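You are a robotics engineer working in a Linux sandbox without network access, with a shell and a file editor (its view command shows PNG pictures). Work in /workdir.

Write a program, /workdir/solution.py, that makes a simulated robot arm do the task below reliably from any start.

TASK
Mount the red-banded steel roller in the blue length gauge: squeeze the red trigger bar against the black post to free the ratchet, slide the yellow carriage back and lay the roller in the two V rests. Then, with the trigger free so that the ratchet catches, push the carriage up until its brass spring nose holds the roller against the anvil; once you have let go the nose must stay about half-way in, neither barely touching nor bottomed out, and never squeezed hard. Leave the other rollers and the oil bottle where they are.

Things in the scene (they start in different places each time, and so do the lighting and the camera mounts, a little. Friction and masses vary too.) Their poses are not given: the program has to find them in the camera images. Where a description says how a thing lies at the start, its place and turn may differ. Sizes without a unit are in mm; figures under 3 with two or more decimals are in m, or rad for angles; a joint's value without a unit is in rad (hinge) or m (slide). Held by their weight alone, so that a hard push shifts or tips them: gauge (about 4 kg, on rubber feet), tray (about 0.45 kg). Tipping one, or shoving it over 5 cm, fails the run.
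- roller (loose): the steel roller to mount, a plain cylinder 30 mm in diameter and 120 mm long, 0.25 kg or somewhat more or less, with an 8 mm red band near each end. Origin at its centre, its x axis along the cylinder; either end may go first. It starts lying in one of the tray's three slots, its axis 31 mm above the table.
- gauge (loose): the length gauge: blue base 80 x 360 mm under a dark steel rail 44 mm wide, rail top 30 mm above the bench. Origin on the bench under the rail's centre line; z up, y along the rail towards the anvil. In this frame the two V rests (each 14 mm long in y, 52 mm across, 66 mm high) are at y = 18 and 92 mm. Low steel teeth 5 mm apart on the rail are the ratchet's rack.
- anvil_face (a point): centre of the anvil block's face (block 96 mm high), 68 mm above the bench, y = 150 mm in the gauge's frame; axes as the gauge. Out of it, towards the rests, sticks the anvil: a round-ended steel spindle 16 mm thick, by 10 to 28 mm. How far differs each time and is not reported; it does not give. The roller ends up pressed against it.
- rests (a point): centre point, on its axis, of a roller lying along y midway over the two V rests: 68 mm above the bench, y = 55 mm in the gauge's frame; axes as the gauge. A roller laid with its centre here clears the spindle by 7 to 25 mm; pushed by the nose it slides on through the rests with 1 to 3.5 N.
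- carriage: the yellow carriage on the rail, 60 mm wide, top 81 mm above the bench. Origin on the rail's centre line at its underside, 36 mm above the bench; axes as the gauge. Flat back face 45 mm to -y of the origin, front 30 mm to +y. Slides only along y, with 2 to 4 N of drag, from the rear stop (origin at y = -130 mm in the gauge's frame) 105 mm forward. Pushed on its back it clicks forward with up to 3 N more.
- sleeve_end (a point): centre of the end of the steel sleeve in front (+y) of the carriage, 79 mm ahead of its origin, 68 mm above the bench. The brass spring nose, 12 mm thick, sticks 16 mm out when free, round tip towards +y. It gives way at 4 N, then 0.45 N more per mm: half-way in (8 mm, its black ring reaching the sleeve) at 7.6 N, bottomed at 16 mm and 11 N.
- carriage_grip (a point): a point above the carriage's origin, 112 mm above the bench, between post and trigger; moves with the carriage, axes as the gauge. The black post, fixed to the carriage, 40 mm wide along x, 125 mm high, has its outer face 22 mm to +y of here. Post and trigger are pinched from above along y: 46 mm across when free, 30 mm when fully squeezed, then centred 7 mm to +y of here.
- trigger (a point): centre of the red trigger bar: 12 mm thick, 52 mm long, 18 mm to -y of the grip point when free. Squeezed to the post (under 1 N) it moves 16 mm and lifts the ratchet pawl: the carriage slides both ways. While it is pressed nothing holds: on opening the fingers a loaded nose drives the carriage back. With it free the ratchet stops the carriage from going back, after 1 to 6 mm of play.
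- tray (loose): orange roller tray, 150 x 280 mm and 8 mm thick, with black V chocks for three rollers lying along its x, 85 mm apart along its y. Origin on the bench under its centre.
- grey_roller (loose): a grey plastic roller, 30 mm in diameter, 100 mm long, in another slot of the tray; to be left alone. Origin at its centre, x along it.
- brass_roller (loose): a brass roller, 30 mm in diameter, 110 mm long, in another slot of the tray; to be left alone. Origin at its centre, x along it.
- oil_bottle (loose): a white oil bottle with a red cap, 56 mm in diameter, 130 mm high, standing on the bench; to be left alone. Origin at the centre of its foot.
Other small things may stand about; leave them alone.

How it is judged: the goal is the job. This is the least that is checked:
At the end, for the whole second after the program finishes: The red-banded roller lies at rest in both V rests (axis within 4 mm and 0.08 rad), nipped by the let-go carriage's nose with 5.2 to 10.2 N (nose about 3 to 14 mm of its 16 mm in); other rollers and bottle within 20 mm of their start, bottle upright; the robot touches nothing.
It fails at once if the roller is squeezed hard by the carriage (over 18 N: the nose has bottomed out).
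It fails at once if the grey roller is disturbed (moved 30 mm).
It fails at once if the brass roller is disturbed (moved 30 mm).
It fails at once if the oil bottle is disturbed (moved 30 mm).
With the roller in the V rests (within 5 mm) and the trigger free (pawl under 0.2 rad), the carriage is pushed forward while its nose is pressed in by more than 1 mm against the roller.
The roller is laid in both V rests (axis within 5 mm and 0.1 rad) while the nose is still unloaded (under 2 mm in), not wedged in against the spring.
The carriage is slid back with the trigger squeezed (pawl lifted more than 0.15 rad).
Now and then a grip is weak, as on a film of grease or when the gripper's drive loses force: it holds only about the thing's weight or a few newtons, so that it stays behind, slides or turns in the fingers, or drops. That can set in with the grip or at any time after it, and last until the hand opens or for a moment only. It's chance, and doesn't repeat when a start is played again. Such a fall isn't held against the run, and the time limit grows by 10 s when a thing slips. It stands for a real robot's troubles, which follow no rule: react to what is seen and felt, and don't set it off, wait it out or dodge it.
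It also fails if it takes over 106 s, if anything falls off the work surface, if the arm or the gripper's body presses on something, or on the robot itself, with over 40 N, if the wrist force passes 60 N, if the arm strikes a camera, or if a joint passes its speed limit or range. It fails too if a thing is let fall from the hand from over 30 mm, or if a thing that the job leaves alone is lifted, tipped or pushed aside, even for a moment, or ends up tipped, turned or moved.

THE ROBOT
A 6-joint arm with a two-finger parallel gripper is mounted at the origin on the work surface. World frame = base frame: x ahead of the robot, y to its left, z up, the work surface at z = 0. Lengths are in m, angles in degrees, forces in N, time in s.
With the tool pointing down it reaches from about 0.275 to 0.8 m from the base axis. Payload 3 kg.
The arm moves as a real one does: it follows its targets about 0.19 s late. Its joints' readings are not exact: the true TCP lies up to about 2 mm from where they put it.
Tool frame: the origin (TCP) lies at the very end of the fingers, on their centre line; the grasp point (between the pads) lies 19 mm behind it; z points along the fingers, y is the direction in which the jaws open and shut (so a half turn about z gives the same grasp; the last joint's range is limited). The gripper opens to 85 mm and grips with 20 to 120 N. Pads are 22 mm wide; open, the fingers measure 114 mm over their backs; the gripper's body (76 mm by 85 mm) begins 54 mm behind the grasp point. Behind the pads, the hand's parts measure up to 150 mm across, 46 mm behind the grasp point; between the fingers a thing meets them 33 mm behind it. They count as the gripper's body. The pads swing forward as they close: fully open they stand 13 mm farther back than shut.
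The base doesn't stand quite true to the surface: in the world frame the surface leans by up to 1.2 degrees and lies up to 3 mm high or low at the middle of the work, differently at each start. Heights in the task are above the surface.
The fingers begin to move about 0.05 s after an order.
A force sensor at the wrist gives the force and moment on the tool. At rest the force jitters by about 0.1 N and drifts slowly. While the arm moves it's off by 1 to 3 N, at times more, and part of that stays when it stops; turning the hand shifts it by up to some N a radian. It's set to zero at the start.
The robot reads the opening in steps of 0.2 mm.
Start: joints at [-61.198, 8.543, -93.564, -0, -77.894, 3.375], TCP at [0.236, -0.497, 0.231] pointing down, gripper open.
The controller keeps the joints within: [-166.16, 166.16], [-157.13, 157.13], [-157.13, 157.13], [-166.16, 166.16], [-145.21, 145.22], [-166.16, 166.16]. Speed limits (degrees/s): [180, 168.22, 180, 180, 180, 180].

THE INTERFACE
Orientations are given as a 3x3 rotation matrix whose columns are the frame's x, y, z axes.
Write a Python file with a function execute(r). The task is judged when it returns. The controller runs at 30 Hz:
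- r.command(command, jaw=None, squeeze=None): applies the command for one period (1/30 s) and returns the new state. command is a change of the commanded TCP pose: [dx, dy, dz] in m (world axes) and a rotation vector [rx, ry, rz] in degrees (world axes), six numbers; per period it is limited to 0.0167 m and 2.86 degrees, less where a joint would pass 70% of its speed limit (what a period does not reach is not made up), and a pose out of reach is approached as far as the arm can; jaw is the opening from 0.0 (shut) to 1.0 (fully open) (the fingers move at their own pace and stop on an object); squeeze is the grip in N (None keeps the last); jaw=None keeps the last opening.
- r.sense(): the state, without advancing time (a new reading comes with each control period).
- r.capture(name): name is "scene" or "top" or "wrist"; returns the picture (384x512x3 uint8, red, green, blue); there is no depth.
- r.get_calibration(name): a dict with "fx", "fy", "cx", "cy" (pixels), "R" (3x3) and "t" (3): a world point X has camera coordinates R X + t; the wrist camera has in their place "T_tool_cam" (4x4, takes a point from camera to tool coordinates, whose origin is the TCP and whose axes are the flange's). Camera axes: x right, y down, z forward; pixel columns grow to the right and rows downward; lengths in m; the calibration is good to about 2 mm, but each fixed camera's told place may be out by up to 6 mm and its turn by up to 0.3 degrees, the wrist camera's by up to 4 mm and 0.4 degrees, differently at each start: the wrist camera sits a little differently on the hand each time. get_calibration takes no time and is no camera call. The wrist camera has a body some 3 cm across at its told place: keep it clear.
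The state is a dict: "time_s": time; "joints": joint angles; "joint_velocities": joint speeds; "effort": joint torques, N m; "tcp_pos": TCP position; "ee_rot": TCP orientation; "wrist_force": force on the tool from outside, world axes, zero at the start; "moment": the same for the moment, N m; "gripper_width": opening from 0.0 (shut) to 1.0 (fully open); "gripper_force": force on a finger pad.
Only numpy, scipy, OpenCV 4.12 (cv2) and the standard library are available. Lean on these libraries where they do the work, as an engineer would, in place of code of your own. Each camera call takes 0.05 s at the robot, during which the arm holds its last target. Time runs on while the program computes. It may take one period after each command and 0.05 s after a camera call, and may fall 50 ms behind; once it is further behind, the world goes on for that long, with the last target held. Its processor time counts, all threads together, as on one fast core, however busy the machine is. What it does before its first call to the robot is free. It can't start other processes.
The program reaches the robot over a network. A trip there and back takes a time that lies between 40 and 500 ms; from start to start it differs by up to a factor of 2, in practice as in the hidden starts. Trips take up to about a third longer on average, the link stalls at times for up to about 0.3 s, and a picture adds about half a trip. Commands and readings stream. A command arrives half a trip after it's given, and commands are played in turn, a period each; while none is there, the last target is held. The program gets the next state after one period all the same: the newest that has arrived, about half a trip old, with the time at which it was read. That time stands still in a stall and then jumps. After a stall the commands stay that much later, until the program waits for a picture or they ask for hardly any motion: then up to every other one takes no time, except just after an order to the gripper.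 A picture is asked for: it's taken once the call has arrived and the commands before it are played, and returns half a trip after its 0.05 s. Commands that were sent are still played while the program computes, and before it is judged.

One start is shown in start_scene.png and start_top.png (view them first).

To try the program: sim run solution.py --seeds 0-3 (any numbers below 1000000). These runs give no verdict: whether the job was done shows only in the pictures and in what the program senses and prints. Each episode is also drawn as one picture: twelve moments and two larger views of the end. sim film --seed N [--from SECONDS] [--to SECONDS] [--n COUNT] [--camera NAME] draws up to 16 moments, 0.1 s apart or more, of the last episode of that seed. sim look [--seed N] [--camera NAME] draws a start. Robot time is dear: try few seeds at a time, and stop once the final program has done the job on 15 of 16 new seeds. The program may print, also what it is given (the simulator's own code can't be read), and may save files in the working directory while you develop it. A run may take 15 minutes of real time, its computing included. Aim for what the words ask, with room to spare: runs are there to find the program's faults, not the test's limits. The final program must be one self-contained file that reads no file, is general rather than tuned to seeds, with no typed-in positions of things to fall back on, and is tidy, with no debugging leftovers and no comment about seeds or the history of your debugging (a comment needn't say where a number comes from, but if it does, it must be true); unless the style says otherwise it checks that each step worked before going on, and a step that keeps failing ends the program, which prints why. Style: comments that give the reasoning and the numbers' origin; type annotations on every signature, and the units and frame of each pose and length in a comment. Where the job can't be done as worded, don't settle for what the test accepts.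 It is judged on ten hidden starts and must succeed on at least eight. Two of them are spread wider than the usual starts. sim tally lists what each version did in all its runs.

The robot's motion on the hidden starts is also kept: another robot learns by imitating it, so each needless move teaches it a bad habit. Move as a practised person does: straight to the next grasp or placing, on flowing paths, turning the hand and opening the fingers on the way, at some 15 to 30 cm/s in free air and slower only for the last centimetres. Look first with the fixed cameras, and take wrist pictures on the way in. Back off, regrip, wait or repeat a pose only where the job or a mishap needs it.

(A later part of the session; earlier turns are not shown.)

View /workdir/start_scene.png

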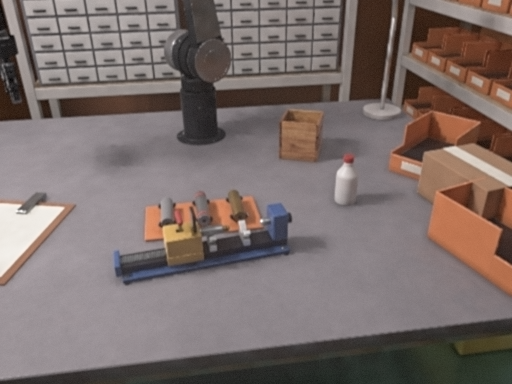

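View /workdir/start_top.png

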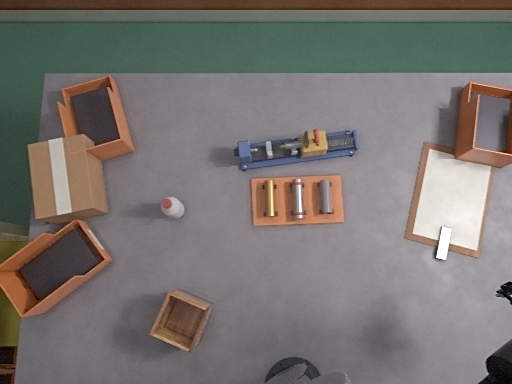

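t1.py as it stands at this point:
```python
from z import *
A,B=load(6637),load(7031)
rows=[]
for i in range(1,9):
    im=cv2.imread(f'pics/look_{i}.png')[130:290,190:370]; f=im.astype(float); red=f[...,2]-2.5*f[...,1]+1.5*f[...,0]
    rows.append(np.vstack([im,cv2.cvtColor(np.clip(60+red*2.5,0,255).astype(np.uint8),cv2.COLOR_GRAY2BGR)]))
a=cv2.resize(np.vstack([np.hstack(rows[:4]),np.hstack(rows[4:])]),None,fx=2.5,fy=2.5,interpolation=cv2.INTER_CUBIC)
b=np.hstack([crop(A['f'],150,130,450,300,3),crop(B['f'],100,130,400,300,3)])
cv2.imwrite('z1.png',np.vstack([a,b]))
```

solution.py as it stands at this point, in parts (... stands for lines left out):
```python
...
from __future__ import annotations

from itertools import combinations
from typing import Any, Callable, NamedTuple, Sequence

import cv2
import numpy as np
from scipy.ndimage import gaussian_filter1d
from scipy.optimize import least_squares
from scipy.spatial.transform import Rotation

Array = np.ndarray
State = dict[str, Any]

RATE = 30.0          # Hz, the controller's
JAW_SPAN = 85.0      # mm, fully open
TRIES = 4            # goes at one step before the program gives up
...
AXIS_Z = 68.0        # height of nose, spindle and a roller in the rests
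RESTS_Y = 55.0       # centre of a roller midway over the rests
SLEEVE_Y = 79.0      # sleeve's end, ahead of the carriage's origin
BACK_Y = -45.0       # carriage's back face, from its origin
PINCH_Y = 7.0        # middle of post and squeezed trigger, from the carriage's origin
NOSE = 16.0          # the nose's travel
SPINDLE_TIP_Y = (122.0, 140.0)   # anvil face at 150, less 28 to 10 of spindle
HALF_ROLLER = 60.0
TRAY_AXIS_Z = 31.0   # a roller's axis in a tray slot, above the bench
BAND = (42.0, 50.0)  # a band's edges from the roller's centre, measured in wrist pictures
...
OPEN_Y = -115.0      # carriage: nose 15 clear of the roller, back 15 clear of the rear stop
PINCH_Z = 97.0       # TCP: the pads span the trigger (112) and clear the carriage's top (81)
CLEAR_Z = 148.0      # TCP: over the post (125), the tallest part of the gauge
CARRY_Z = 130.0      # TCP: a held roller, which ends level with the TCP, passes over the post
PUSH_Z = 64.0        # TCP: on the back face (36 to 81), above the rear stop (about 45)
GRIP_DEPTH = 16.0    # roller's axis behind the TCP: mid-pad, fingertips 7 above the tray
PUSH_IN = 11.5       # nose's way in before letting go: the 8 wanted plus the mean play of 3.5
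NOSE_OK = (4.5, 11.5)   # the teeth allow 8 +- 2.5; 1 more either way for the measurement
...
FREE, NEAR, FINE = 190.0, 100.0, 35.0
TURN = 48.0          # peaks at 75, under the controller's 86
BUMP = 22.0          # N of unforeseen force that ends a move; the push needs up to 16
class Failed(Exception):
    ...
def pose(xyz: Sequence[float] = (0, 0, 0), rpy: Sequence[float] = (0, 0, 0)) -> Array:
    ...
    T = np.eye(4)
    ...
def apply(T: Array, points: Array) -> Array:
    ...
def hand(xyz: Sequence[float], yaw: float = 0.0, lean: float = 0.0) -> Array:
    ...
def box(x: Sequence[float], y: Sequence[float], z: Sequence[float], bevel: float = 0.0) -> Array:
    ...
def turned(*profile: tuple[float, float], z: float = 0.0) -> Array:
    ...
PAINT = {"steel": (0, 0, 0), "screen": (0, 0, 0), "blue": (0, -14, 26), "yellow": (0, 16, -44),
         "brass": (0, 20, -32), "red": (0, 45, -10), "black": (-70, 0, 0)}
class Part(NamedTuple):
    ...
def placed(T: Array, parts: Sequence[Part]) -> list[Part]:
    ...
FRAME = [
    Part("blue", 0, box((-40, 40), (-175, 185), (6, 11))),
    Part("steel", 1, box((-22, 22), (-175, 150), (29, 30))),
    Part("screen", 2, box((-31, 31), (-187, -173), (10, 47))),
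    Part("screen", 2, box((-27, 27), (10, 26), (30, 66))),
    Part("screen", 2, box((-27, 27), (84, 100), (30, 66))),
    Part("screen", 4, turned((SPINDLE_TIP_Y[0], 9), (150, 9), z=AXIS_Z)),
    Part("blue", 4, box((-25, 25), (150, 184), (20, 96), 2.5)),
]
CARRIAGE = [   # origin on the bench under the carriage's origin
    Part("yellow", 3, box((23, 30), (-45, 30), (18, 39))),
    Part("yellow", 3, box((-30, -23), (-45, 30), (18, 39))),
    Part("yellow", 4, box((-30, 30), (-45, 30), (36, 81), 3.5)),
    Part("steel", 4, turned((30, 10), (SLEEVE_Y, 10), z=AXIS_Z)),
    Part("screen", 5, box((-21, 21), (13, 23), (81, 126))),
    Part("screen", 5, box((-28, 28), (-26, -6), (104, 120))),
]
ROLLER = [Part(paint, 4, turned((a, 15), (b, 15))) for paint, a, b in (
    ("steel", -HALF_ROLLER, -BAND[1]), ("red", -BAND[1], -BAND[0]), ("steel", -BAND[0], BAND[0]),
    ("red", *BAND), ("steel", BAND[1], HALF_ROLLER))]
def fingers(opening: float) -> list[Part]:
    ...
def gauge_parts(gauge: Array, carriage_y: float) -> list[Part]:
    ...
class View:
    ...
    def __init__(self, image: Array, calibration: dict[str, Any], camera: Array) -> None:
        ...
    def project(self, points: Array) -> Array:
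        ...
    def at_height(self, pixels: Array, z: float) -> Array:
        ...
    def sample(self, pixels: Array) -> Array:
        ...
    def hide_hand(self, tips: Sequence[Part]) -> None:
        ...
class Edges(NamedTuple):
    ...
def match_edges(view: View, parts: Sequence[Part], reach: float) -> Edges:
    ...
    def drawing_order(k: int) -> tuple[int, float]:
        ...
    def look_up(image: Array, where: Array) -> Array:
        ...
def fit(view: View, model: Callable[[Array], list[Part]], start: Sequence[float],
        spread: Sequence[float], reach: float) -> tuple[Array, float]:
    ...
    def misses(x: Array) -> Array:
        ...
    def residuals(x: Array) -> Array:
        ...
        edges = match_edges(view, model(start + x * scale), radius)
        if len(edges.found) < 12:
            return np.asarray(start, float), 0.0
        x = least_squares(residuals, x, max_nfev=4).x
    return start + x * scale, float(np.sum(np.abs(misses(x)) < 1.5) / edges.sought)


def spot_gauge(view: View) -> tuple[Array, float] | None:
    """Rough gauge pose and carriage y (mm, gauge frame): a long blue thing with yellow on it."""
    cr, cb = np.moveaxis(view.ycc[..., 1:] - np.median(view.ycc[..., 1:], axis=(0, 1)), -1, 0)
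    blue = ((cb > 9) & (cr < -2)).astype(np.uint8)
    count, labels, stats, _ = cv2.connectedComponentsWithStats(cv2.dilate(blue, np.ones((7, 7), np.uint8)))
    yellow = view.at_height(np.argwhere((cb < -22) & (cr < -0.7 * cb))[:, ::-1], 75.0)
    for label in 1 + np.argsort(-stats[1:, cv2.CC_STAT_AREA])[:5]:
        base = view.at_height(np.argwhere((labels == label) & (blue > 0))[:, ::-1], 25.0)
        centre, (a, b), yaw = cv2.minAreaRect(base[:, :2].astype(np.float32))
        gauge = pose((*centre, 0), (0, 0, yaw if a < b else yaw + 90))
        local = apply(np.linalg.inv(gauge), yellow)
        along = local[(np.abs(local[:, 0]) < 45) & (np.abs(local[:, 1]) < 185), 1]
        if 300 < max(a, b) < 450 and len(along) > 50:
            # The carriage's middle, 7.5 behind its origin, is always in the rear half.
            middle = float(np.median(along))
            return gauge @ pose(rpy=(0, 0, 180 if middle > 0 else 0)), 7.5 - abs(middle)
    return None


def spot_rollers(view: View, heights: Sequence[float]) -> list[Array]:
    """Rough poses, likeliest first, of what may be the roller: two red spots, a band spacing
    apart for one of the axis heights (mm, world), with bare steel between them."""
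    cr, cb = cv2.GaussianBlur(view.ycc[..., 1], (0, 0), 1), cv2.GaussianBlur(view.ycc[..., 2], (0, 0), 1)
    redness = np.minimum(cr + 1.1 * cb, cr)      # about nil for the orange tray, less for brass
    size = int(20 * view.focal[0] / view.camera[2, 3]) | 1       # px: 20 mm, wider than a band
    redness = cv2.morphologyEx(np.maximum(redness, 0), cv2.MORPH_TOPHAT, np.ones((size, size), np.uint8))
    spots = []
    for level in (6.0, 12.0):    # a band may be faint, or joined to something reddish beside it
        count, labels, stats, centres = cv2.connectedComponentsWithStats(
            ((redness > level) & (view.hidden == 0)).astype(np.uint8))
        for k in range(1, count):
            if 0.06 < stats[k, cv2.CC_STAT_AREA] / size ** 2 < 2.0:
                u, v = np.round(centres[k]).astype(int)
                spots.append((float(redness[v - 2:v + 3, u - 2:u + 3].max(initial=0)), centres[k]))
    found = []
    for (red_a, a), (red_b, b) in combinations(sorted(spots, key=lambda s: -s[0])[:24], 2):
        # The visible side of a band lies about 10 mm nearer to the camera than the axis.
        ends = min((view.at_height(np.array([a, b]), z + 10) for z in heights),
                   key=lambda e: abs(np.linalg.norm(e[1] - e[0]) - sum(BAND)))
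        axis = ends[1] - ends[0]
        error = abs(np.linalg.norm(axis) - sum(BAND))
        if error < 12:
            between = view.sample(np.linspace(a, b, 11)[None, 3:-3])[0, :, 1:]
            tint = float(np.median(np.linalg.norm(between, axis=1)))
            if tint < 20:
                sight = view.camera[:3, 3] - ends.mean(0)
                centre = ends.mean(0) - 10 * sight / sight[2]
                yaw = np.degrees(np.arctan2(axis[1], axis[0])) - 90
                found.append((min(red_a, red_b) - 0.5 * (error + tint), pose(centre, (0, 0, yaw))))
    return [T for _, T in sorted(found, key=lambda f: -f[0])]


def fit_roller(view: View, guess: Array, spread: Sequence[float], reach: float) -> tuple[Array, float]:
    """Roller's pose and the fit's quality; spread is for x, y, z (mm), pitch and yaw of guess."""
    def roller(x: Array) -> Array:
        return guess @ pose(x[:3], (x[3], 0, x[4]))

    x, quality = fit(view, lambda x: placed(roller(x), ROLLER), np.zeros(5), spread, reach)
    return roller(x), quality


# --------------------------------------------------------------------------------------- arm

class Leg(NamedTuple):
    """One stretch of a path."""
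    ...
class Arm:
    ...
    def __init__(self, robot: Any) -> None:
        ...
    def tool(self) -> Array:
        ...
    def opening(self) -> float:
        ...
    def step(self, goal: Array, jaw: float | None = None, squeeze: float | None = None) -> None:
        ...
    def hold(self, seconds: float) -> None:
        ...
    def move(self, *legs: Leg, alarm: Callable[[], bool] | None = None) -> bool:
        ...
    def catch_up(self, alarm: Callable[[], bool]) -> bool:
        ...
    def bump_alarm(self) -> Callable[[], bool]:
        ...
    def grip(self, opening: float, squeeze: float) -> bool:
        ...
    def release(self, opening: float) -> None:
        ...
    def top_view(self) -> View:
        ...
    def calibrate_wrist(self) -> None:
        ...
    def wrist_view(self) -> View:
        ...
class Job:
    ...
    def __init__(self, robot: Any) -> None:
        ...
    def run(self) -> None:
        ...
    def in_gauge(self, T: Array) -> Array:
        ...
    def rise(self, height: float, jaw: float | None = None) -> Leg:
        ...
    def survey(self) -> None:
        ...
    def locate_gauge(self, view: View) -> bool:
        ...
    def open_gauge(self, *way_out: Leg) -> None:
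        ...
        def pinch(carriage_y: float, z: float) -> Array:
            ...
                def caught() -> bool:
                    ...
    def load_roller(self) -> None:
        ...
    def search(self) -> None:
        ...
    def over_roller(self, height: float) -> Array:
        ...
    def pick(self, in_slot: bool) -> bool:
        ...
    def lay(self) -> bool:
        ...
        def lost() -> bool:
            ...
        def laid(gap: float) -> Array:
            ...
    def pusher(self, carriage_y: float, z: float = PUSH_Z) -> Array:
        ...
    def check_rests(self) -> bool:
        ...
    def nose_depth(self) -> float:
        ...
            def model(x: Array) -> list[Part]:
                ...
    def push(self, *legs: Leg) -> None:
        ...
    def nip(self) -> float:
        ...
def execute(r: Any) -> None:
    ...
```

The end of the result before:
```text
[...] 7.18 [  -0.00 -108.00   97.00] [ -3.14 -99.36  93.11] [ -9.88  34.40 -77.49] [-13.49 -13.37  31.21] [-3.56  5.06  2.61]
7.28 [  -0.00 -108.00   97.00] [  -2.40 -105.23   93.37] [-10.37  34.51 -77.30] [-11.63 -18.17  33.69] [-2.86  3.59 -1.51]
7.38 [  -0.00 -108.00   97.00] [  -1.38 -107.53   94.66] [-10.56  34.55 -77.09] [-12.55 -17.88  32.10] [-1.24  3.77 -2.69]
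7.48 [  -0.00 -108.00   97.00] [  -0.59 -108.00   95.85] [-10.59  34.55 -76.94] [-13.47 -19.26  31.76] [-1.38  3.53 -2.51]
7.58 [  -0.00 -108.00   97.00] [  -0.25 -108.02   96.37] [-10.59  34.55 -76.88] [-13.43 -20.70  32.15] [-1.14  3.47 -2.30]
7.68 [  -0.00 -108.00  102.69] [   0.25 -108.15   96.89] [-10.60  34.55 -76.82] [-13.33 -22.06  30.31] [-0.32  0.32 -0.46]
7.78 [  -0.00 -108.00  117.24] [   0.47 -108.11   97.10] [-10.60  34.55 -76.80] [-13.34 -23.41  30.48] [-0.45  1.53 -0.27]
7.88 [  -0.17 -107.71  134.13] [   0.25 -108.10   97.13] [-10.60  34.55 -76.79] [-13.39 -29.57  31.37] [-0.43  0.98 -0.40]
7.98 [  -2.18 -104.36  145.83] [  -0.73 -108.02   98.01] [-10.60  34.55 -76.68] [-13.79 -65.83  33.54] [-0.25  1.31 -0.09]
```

```bash
cd /workdir; python3 - <<'E'
s=open('/workdir/solution.py').read()
a=s.index('    blue = ((cb > 9)'); b=s.index('        centre, (a, b), yaw')
s=s[:a]+'''    blue, yellow = (cb > 8) & (cr < -1), (cb < -16) & (cr < -0.85 * cb)     # orange has more Cr
    # The carriage cuts the blue base in two, so the colours are joined up together.
    _, labels = cv2.connectedComponents(cv2.dilate((blue | yellow).astype(np.uint8), np.ones((9, 9), np.uint8)))
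    areas = np.bincount(labels[blue], minlength=1)
    for label in np.argsort(-areas)[:np.sum(areas > 100)]:
        base = view.at_height(np.argwhere((labels == label) & blue)[:, ::-1], 25.0)
        carriage = view.at_height(np.argwhere((labels == label) & yellow)[:, ::-1], 75.0)
'''+s[b:]
s=s.replace("local = apply(np.linalg.inv(gauge), yellow)","local = apply(np.linalg.inv(gauge), carriage)")
open('/workdir/solution.py','w').write(s)
E
for s in $(seq 100 139); do sim look --seed $s --camera top; done | awk '{print $2}' > looks.txt
cat > t4.py <<'E'
from solution import *
import pickle
np.set_printoptions(precision=0,suppress=True,linewidth=150)
L=pickle.load(open('d/r_None.pkl','rb')); c=pickle.load(open('d/r_654_-54.pkl','rb'))['cal']['top']; T=pose(c['t']*1000); T[:3,:3]=c['R']
ims=[]
for f in [f'pics/look_{i}.png' for i in range(1,9)]+open('looks.txt').read().split():
    im=cv2.imread(f); v=View(im[:,:,::-1].copy(),c,np.linalg.inv(T)); g=spot_gauge(v); R=spot_rollers(v,[31])
    if not g or len({tuple(np.round(r[:2,3]/30)) for r in R})!=1: print(f,g is not None,[r[:3,3] for r in R])
    P=lambda X:np.round(v.project(X)).astype(np.int32)
    if g:
        cv2.polylines(im,[cv2.convexHull(P(apply(g[0],box((-40,40),(-175,185),(10,)))))],True,(0,255,0)); cv2.circle(im,tuple(map(int,P(apply(g[0],np.array([[0,g[1],112.]])))[0])),2,(255,255,0),-1)
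    if R: cv2.polylines(im,[P(apply(R[0],np.array([[0,-60,0],[0,60,0.]])))],False,(0,255,0))
    ims.append(im[110:310,130:410])
cv2.imwrite('m.png',np.vstack([np.hstack(ims[i:i+6]) for i in range(0,48,6)]))
E
python3 t4.py
```

View /workdir/m.png

```text
/workdir/pics/look_13.png True []
/workdir/pics/look_17.png True []
/workdir/pics/look_26.png False [array([ 487., -171.,   31.])]
/workdir/pics/look_36.png True []
/workdir/pics/look_38.png False [array([432., 161.,  31.])]
/workdir/pics/look_49.png False []
```

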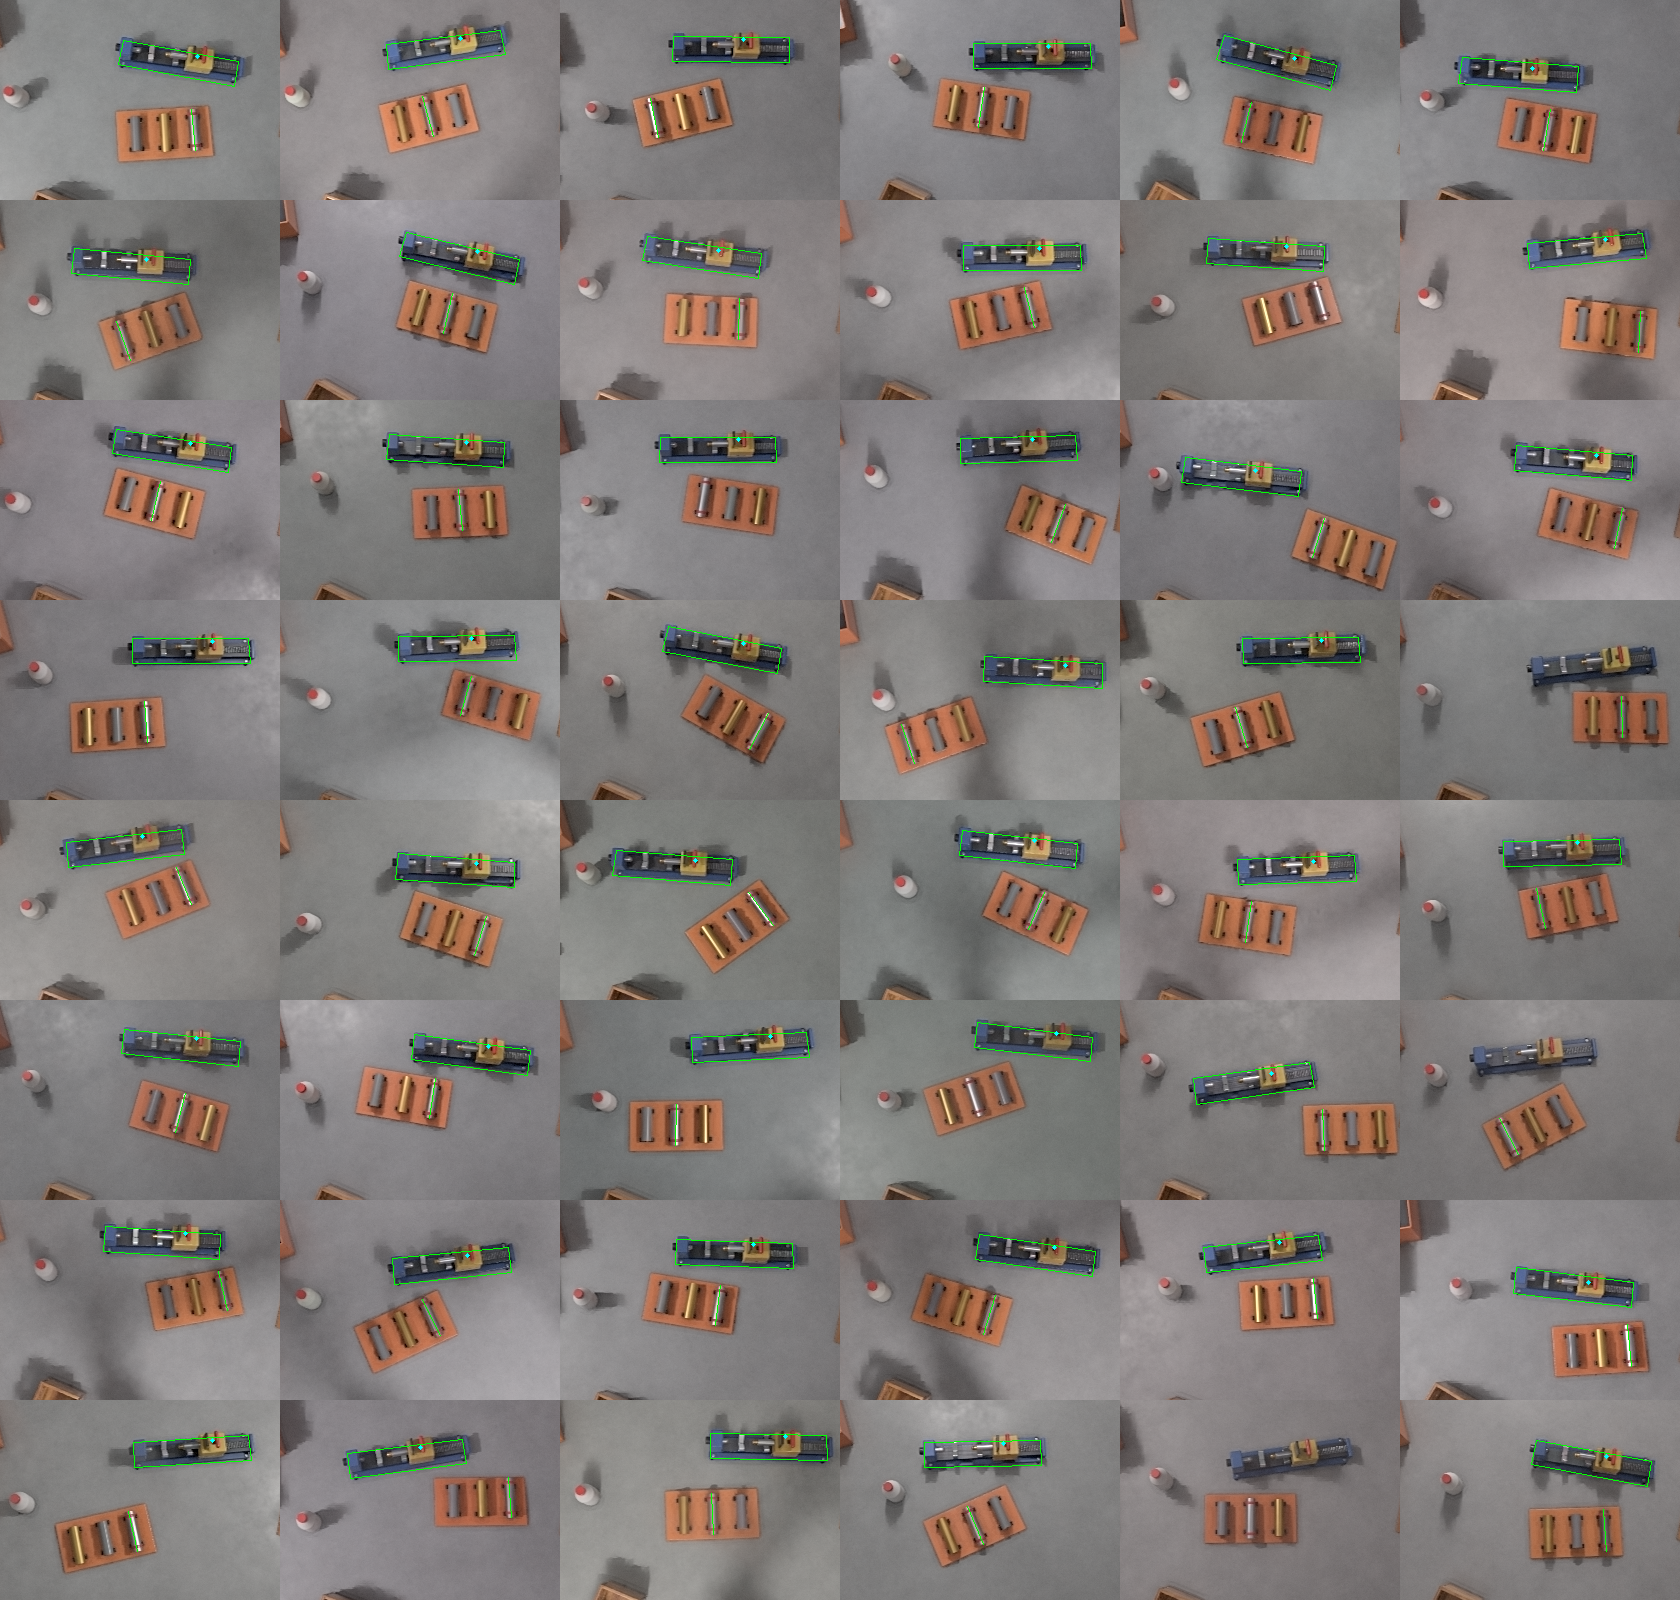

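```bash
cd /workdir; cat > t5.py <<'E'
import cv2,numpy as np
rows=[]
for i in (13,17,26,36,38,49):
    im=cv2.imread(f'pics/look_{i}.png'); y=cv2.cvtColor(im,cv2.COLOR_BGR2YCrCb).astype(np.float32); med=np.median(y,axis=(0,1)); y-=med
    cr,cb=[cv2.GaussianBlur(y[...,k],(0,0),1) for k in (1,2)]; print(i,med,np.sort(cb.ravel())[[-100,-500,-1000]])
    g=lambda a:cv2.cvtColor(np.clip(128+a,0,255).astype(np.uint8),cv2.COLOR_GRAY2BGR)
    red=cr+1.1*cb
    rows.append(np.hstack([a[130:290,200:410] for a in (im,g(cb*8),g(cr*4),g(red*8))]))
cv2.imwrite('m.png',cv2.resize(np.vstack(rows),None,fx=2,fy=2))
E
python3 t5.py
```

View /workdir/m.png

```text
13 [111. 129. 126.] [19.83817   12.8261385  9.59088  ]
17 [115. 129. 129.] [16.073765 12.190779  8.022695]
26 [107. 128. 128.] [14.5402    8.821588  6.662331]
36 [112. 127. 127.] [18.156937 12.957605  8.953329]
38 [108. 129. 127.] [16.215572   9.066316   7.1594996]
49 [107. 131. 127.] [16.294275  8.803432  6.670911]
```

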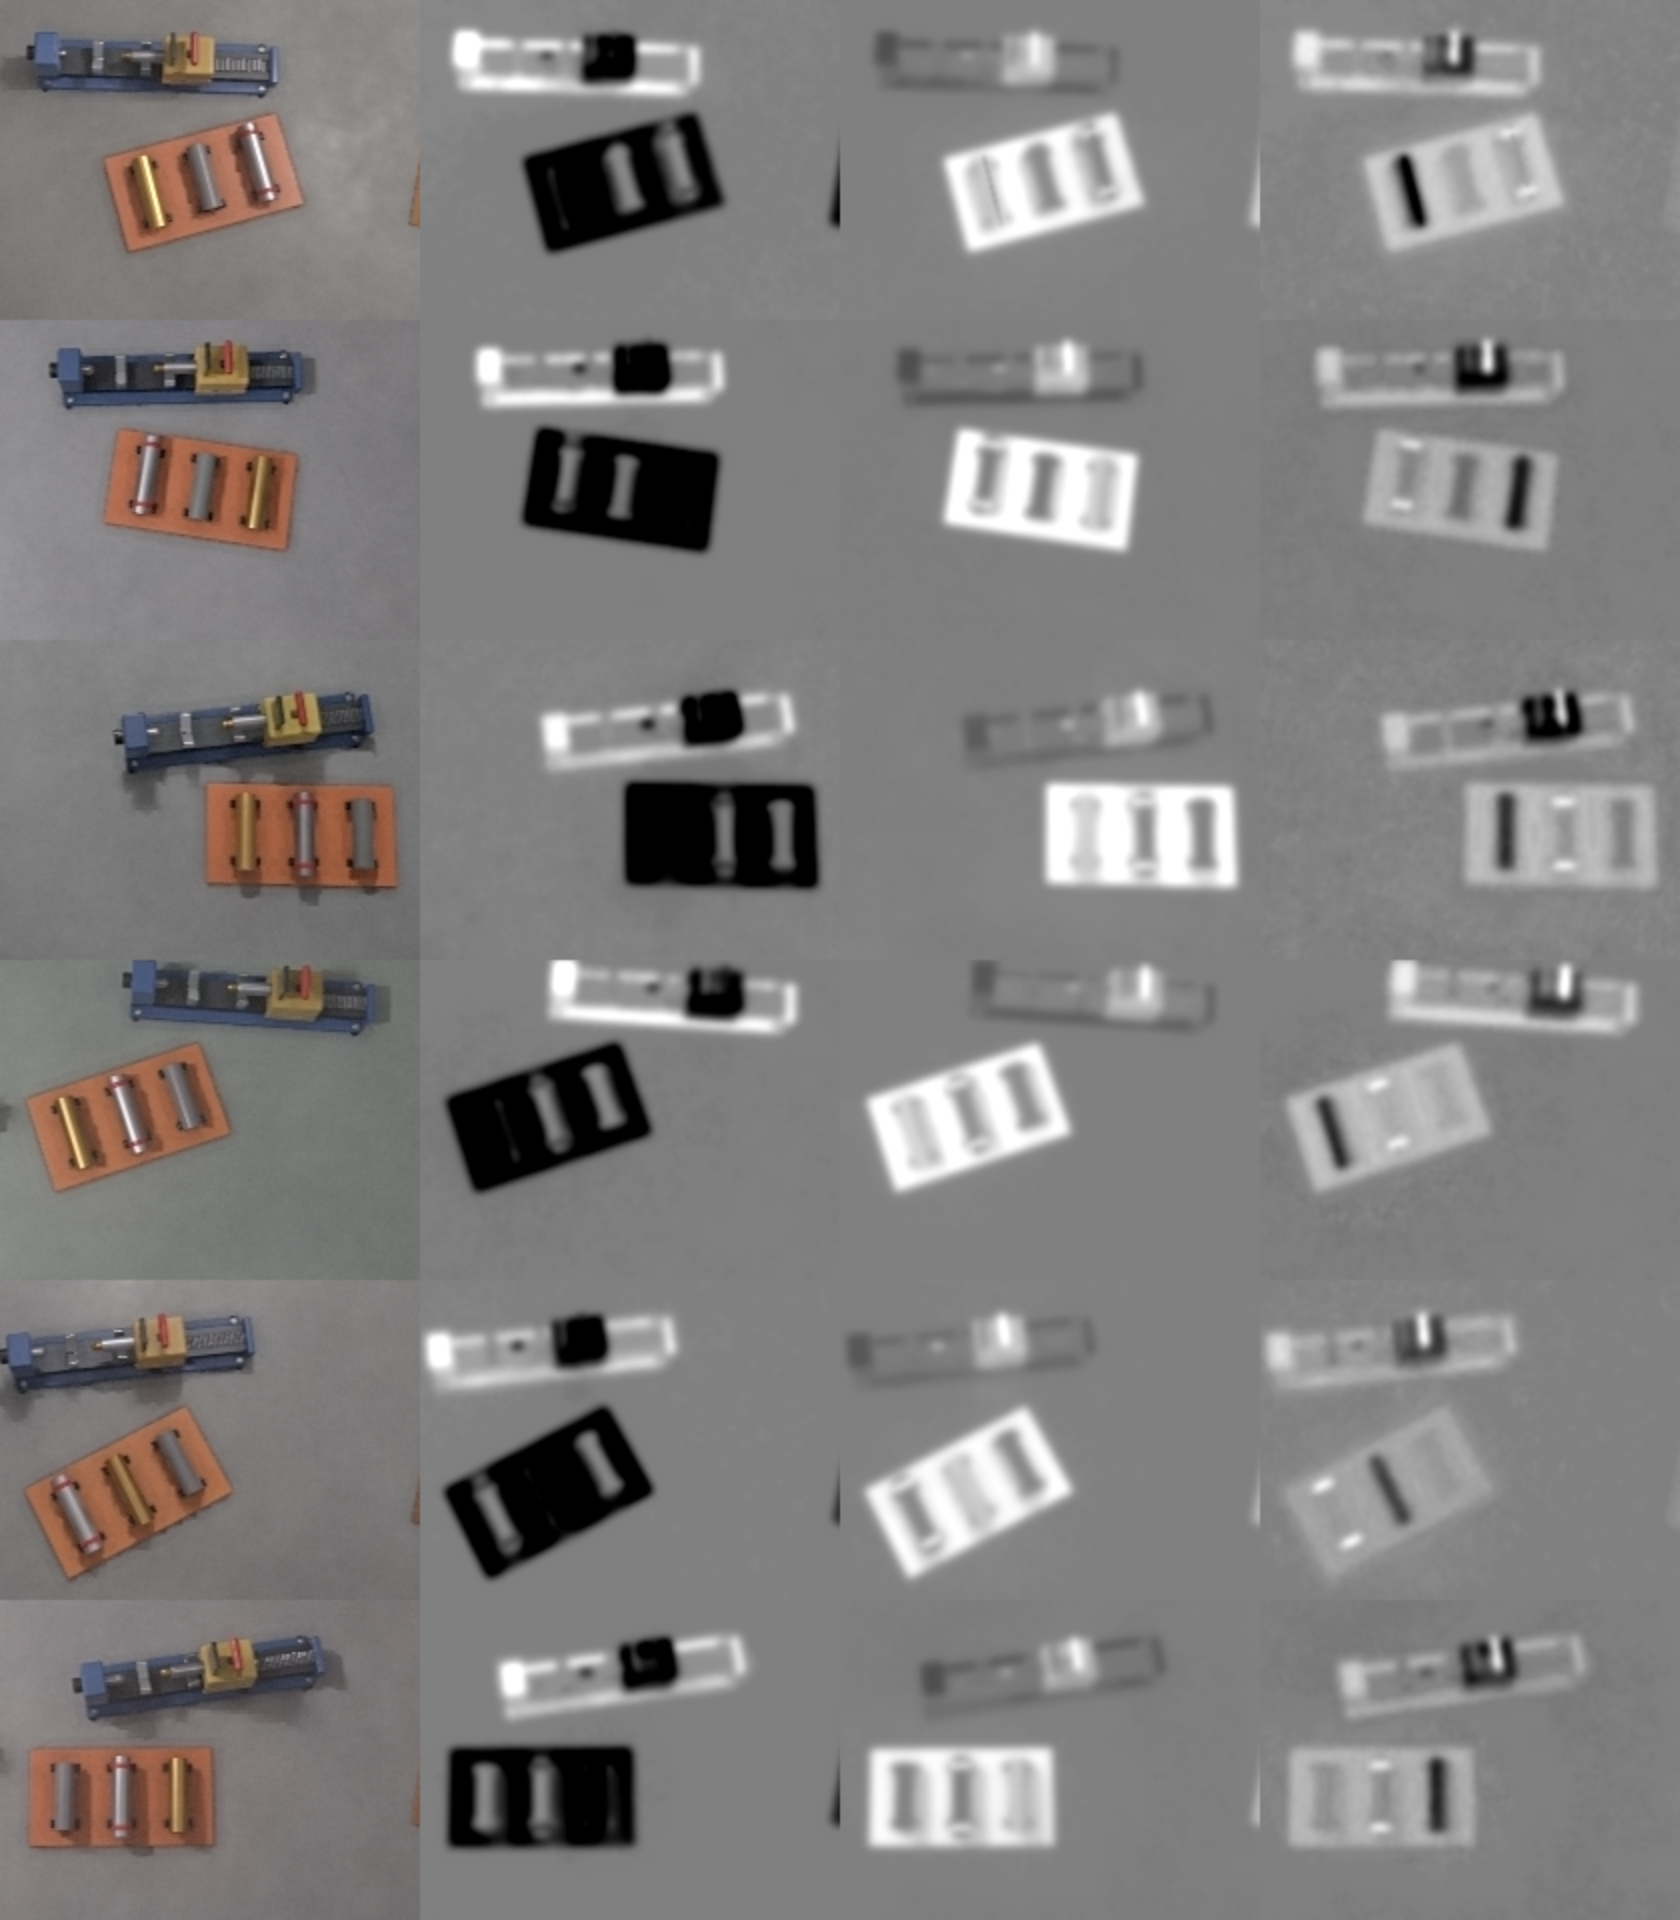

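```bash
cd /workdir; python3 - <<'E'
s=open('/workdir/solution.py').read()
a=s.index('def spot_gauge'); b=s.index('def fit_roller')
s=s[:a]+'''def spot_gauge(view: View) -> tuple[Array, float] | None:
    """Rough gauge pose and carriage y (mm, gauge frame): a long blue thing with yellow on it."""
    chroma = cv2.GaussianBlur(view.ycc[..., 1:], (0, 0), 1)
    cr, cb = np.moveaxis(chroma - np.median(chroma[::4, ::4], axis=(0, 1)), -1, 0)
    # Colours are paler in some lights, so the thresholds follow the bluest patch in the picture.
    for level in np.partition(cb.ravel(), -100)[-100] * np.array([0.33, 0.22, 0.5]):
        blue, yellow = (cb > level) & (cr < 0), (cb < -2 * level) & (cr < -0.95 * cb)  # orange has more Cr
        # The carriage cuts the blue base in two, so the colours are joined up together.
        _, labels = cv2.connectedComponents(cv2.dilate(np.uint8(blue | yellow), np.ones((9, 9), np.uint8)))
        areas = np.bincount(labels[blue], minlength=1)
        for label in np.argsort(-areas)[:np.sum(areas > 200)]:
            base = view.at_height(np.argwhere((labels == label) & blue)[:, ::-1], 25.0)
            carriage = view.at_height(np.argwhere((labels == label) & yellow)[:, ::-1], 75.0)
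            centre, (a, b), yaw = cv2.minAreaRect(base[:, :2].astype(np.float32))
            gauge = pose((*centre, 0), (0, 0, yaw if a < b else yaw + 90))
            local = apply(np.linalg.inv(gauge), carriage)
            along = local[(np.abs(local[:, 0]) < 45) & (np.abs(local[:, 1]) < 185), 1]
            if 345 < max(a, b) < 470 and min(a, b) < 150 and len(along) > 50:
                # The carriage's middle, 7.5 behind its origin, is always in the rear half.
                middle = float(np.median(along))
                return gauge @ pose(rpy=(0, 0, 180 if middle > 0 else 0)), 7.5 - abs(middle)
    return None


def spot_rollers(view: View, heights: Sequence[float]) -> list[Array]:
    """Rough poses, likeliest first, of what may be the roller: two red spots, a band spacing
    apart for one of the axis heights (mm, world), with bare steel between them."""
    cr, cb = np.moveaxis(cv2.GaussianBlur(view.ycc[..., 1:], (0, 0), 1), -1, 0)
    red = np.maximum(np.minimum(cr + 1.1 * cb, cr), 0) * (view.hidden == 0)   # low for orange and brass
    size = int(22 * view.focal[0] / view.camera[2, 3]) | 1       # px: 22 mm, wider than a band
    red = cv2.morphologyEx(red, cv2.MORPH_TOPHAT, np.ones((size, size), np.uint8))
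    smooth = cv2.GaussianBlur(red, (0, 0), size / 10)
    peaks = np.argwhere((smooth > 1.5) & (smooth == cv2.dilate(smooth, np.ones((2 * size, 2 * size), np.uint8))))
    spots = []
    for v, u in peaks:
        top, left = max(v - size, 0), max(u - size, 0)
        patch = np.maximum(smooth[top:v + size + 1, left:u + size + 1] - 0.4 * smooth[v, u], 0)
        pixel = np.array(center_of_mass(patch))[::-1] + (left, top)
        if 230 < np.linalg.norm(view.at_height(pixel[None], heights[0])[0, :2]) < 850:    # within reach
            spots.append((float(smooth[v, u]), pixel))
    found = []
    for (red_a, a), (red_b, b) in combinations(sorted(spots, key=lambda s: -s[0])[:16], 2):
        # The visible side of a band lies about 10 mm nearer to the camera than the axis.
        ends = min((view.at_height(np.array([a, b]), z + 10) for z in heights),
                   key=lambda e: abs(np.linalg.norm(e[1] - e[0]) - sum(BAND)))
        axis = ends[1] - ends[0]
        error = abs(np.linalg.norm(axis) - sum(BAND))
        between = view.sample(np.linspace(a, b, 11)[None, 3:-3])[0, :, 1:]
        tint = float(np.median(np.linalg.norm(between, axis=1)))
        if error < 12 and tint < 30:
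            sight = view.camera[:3, 3] - ends.mean(0)
            roller = pose(ends.mean(0) - 10 * sight / sight[2], (0, 0, np.degrees(np.arctan2(-axis[0], axis[1]))))
            found.append((min(red_a, red_b) / (1 + error / 12 + tint / 30), roller))
    found.sort(key=lambda f: -f[0])
    DBG[:] = [f[0] for f in found]
    return [roller for _, roller in found]

DBG = []

'''+s[b:]
s=s.replace("from scipy.ndimage import gaussian_filter1d","from scipy.ndimage import center_of_mass, gaussian_filter1d")
open('/workdir/solution.py','w').write(s)
s=open('t4.py').read()
s=s.replace("if not g or len({tuple(np.round(r[:2,3]/30)) for r in R})!=1: print(f,g is not None,[r[:3,3] for r in R])","print(f[-6:-4],g is not None,np.round(DBG,1).tolist(),end=' | ')")
open('t4.py','w').write(s)
E
time python3 t4.py
```

View /workdir/m.png

```text
_1 True [7.1] | _2 True [7.9, 1.1] | _3 True [5.9, 0.9] | _4 True [5.3, 1.2] | _5 True [5.9, 1.4, 1.3] | _6 True [6.3, 2.3, 1.6, 1.3] | _7 True [6.9, 1.1] | _8 True [8.0, 1.5, 1.3, 1.1, 0.8] | 11 True [5.4, 1.9, 1.2, 0.7] | 12 True [5.4, 2.1, 1.3] | 13 True [4.2, 2.0, 1.9] | 14 True [5.6, 1.6] | 15 True [6.3, 1.4, 1.3, 1.1, 1.1, 1.1, 0.9] | 16 True [6.4, 2.1, 1.8, 1.1] | 17 True [5.0] | 18 True [5.7, 1.1, 0.9] | 19 True [8.0] | 20 True [5.6, 1.2] | 21 True [6.3] | 22 True [5.7] | 23 True [5.8, 1.0, 0.9] | 24 True [6.4, 1.2] | 25 True [4.5, 1.6, 1.5, 1.2] | 26 True [4.7, 2.1, 1.8, 0.9, 0.9] | 27 True [5.3, 2.1, 1.6, 1.4] | 28 True [6.5, 1.5] | 29 True [7.8, 1.2] | 30 True [7.4, 1.6, 1.5] | 31 True [6.5] | 32 True [5.5, 1.6, 1.3, 1.3, 1.2] | 33 True [5.7, 1.3, 1.3] | 34 True [7.3, 1.1] | 35 True [5.7, 1.3] | 36 True [4.9, 1.0, 0.7] | 37 True [6.2, 0.7, 0.7] | 38 True [6.9, 1.1] | 39 True [5.6] | 40 True [6.5, 1.7, 1.2] | 41 True [5.0, 1.6, 1.5] | 42 True [7.0, 0.9] | 43 True [6.6, 2.0, 1.8, 1.4, 1.0] | 44 True [6.8, 1.6, 1.4, 1.2, 1.1] | 45 True [6.2, 1.0] | 46 True [7.1, 1.8, 1.5, 1.3, 1.1] | 47 True [5.7] | 48 True [4.8, 1.3, 1.3, 0.7] |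 49 True [4.7, 1.6, 1.3, 1.0] | 50 True [5.2, 1.3, 1.0, 0.8] | 

real	0m5.724s
user	0m5.987s
sys	0m0.527s
```

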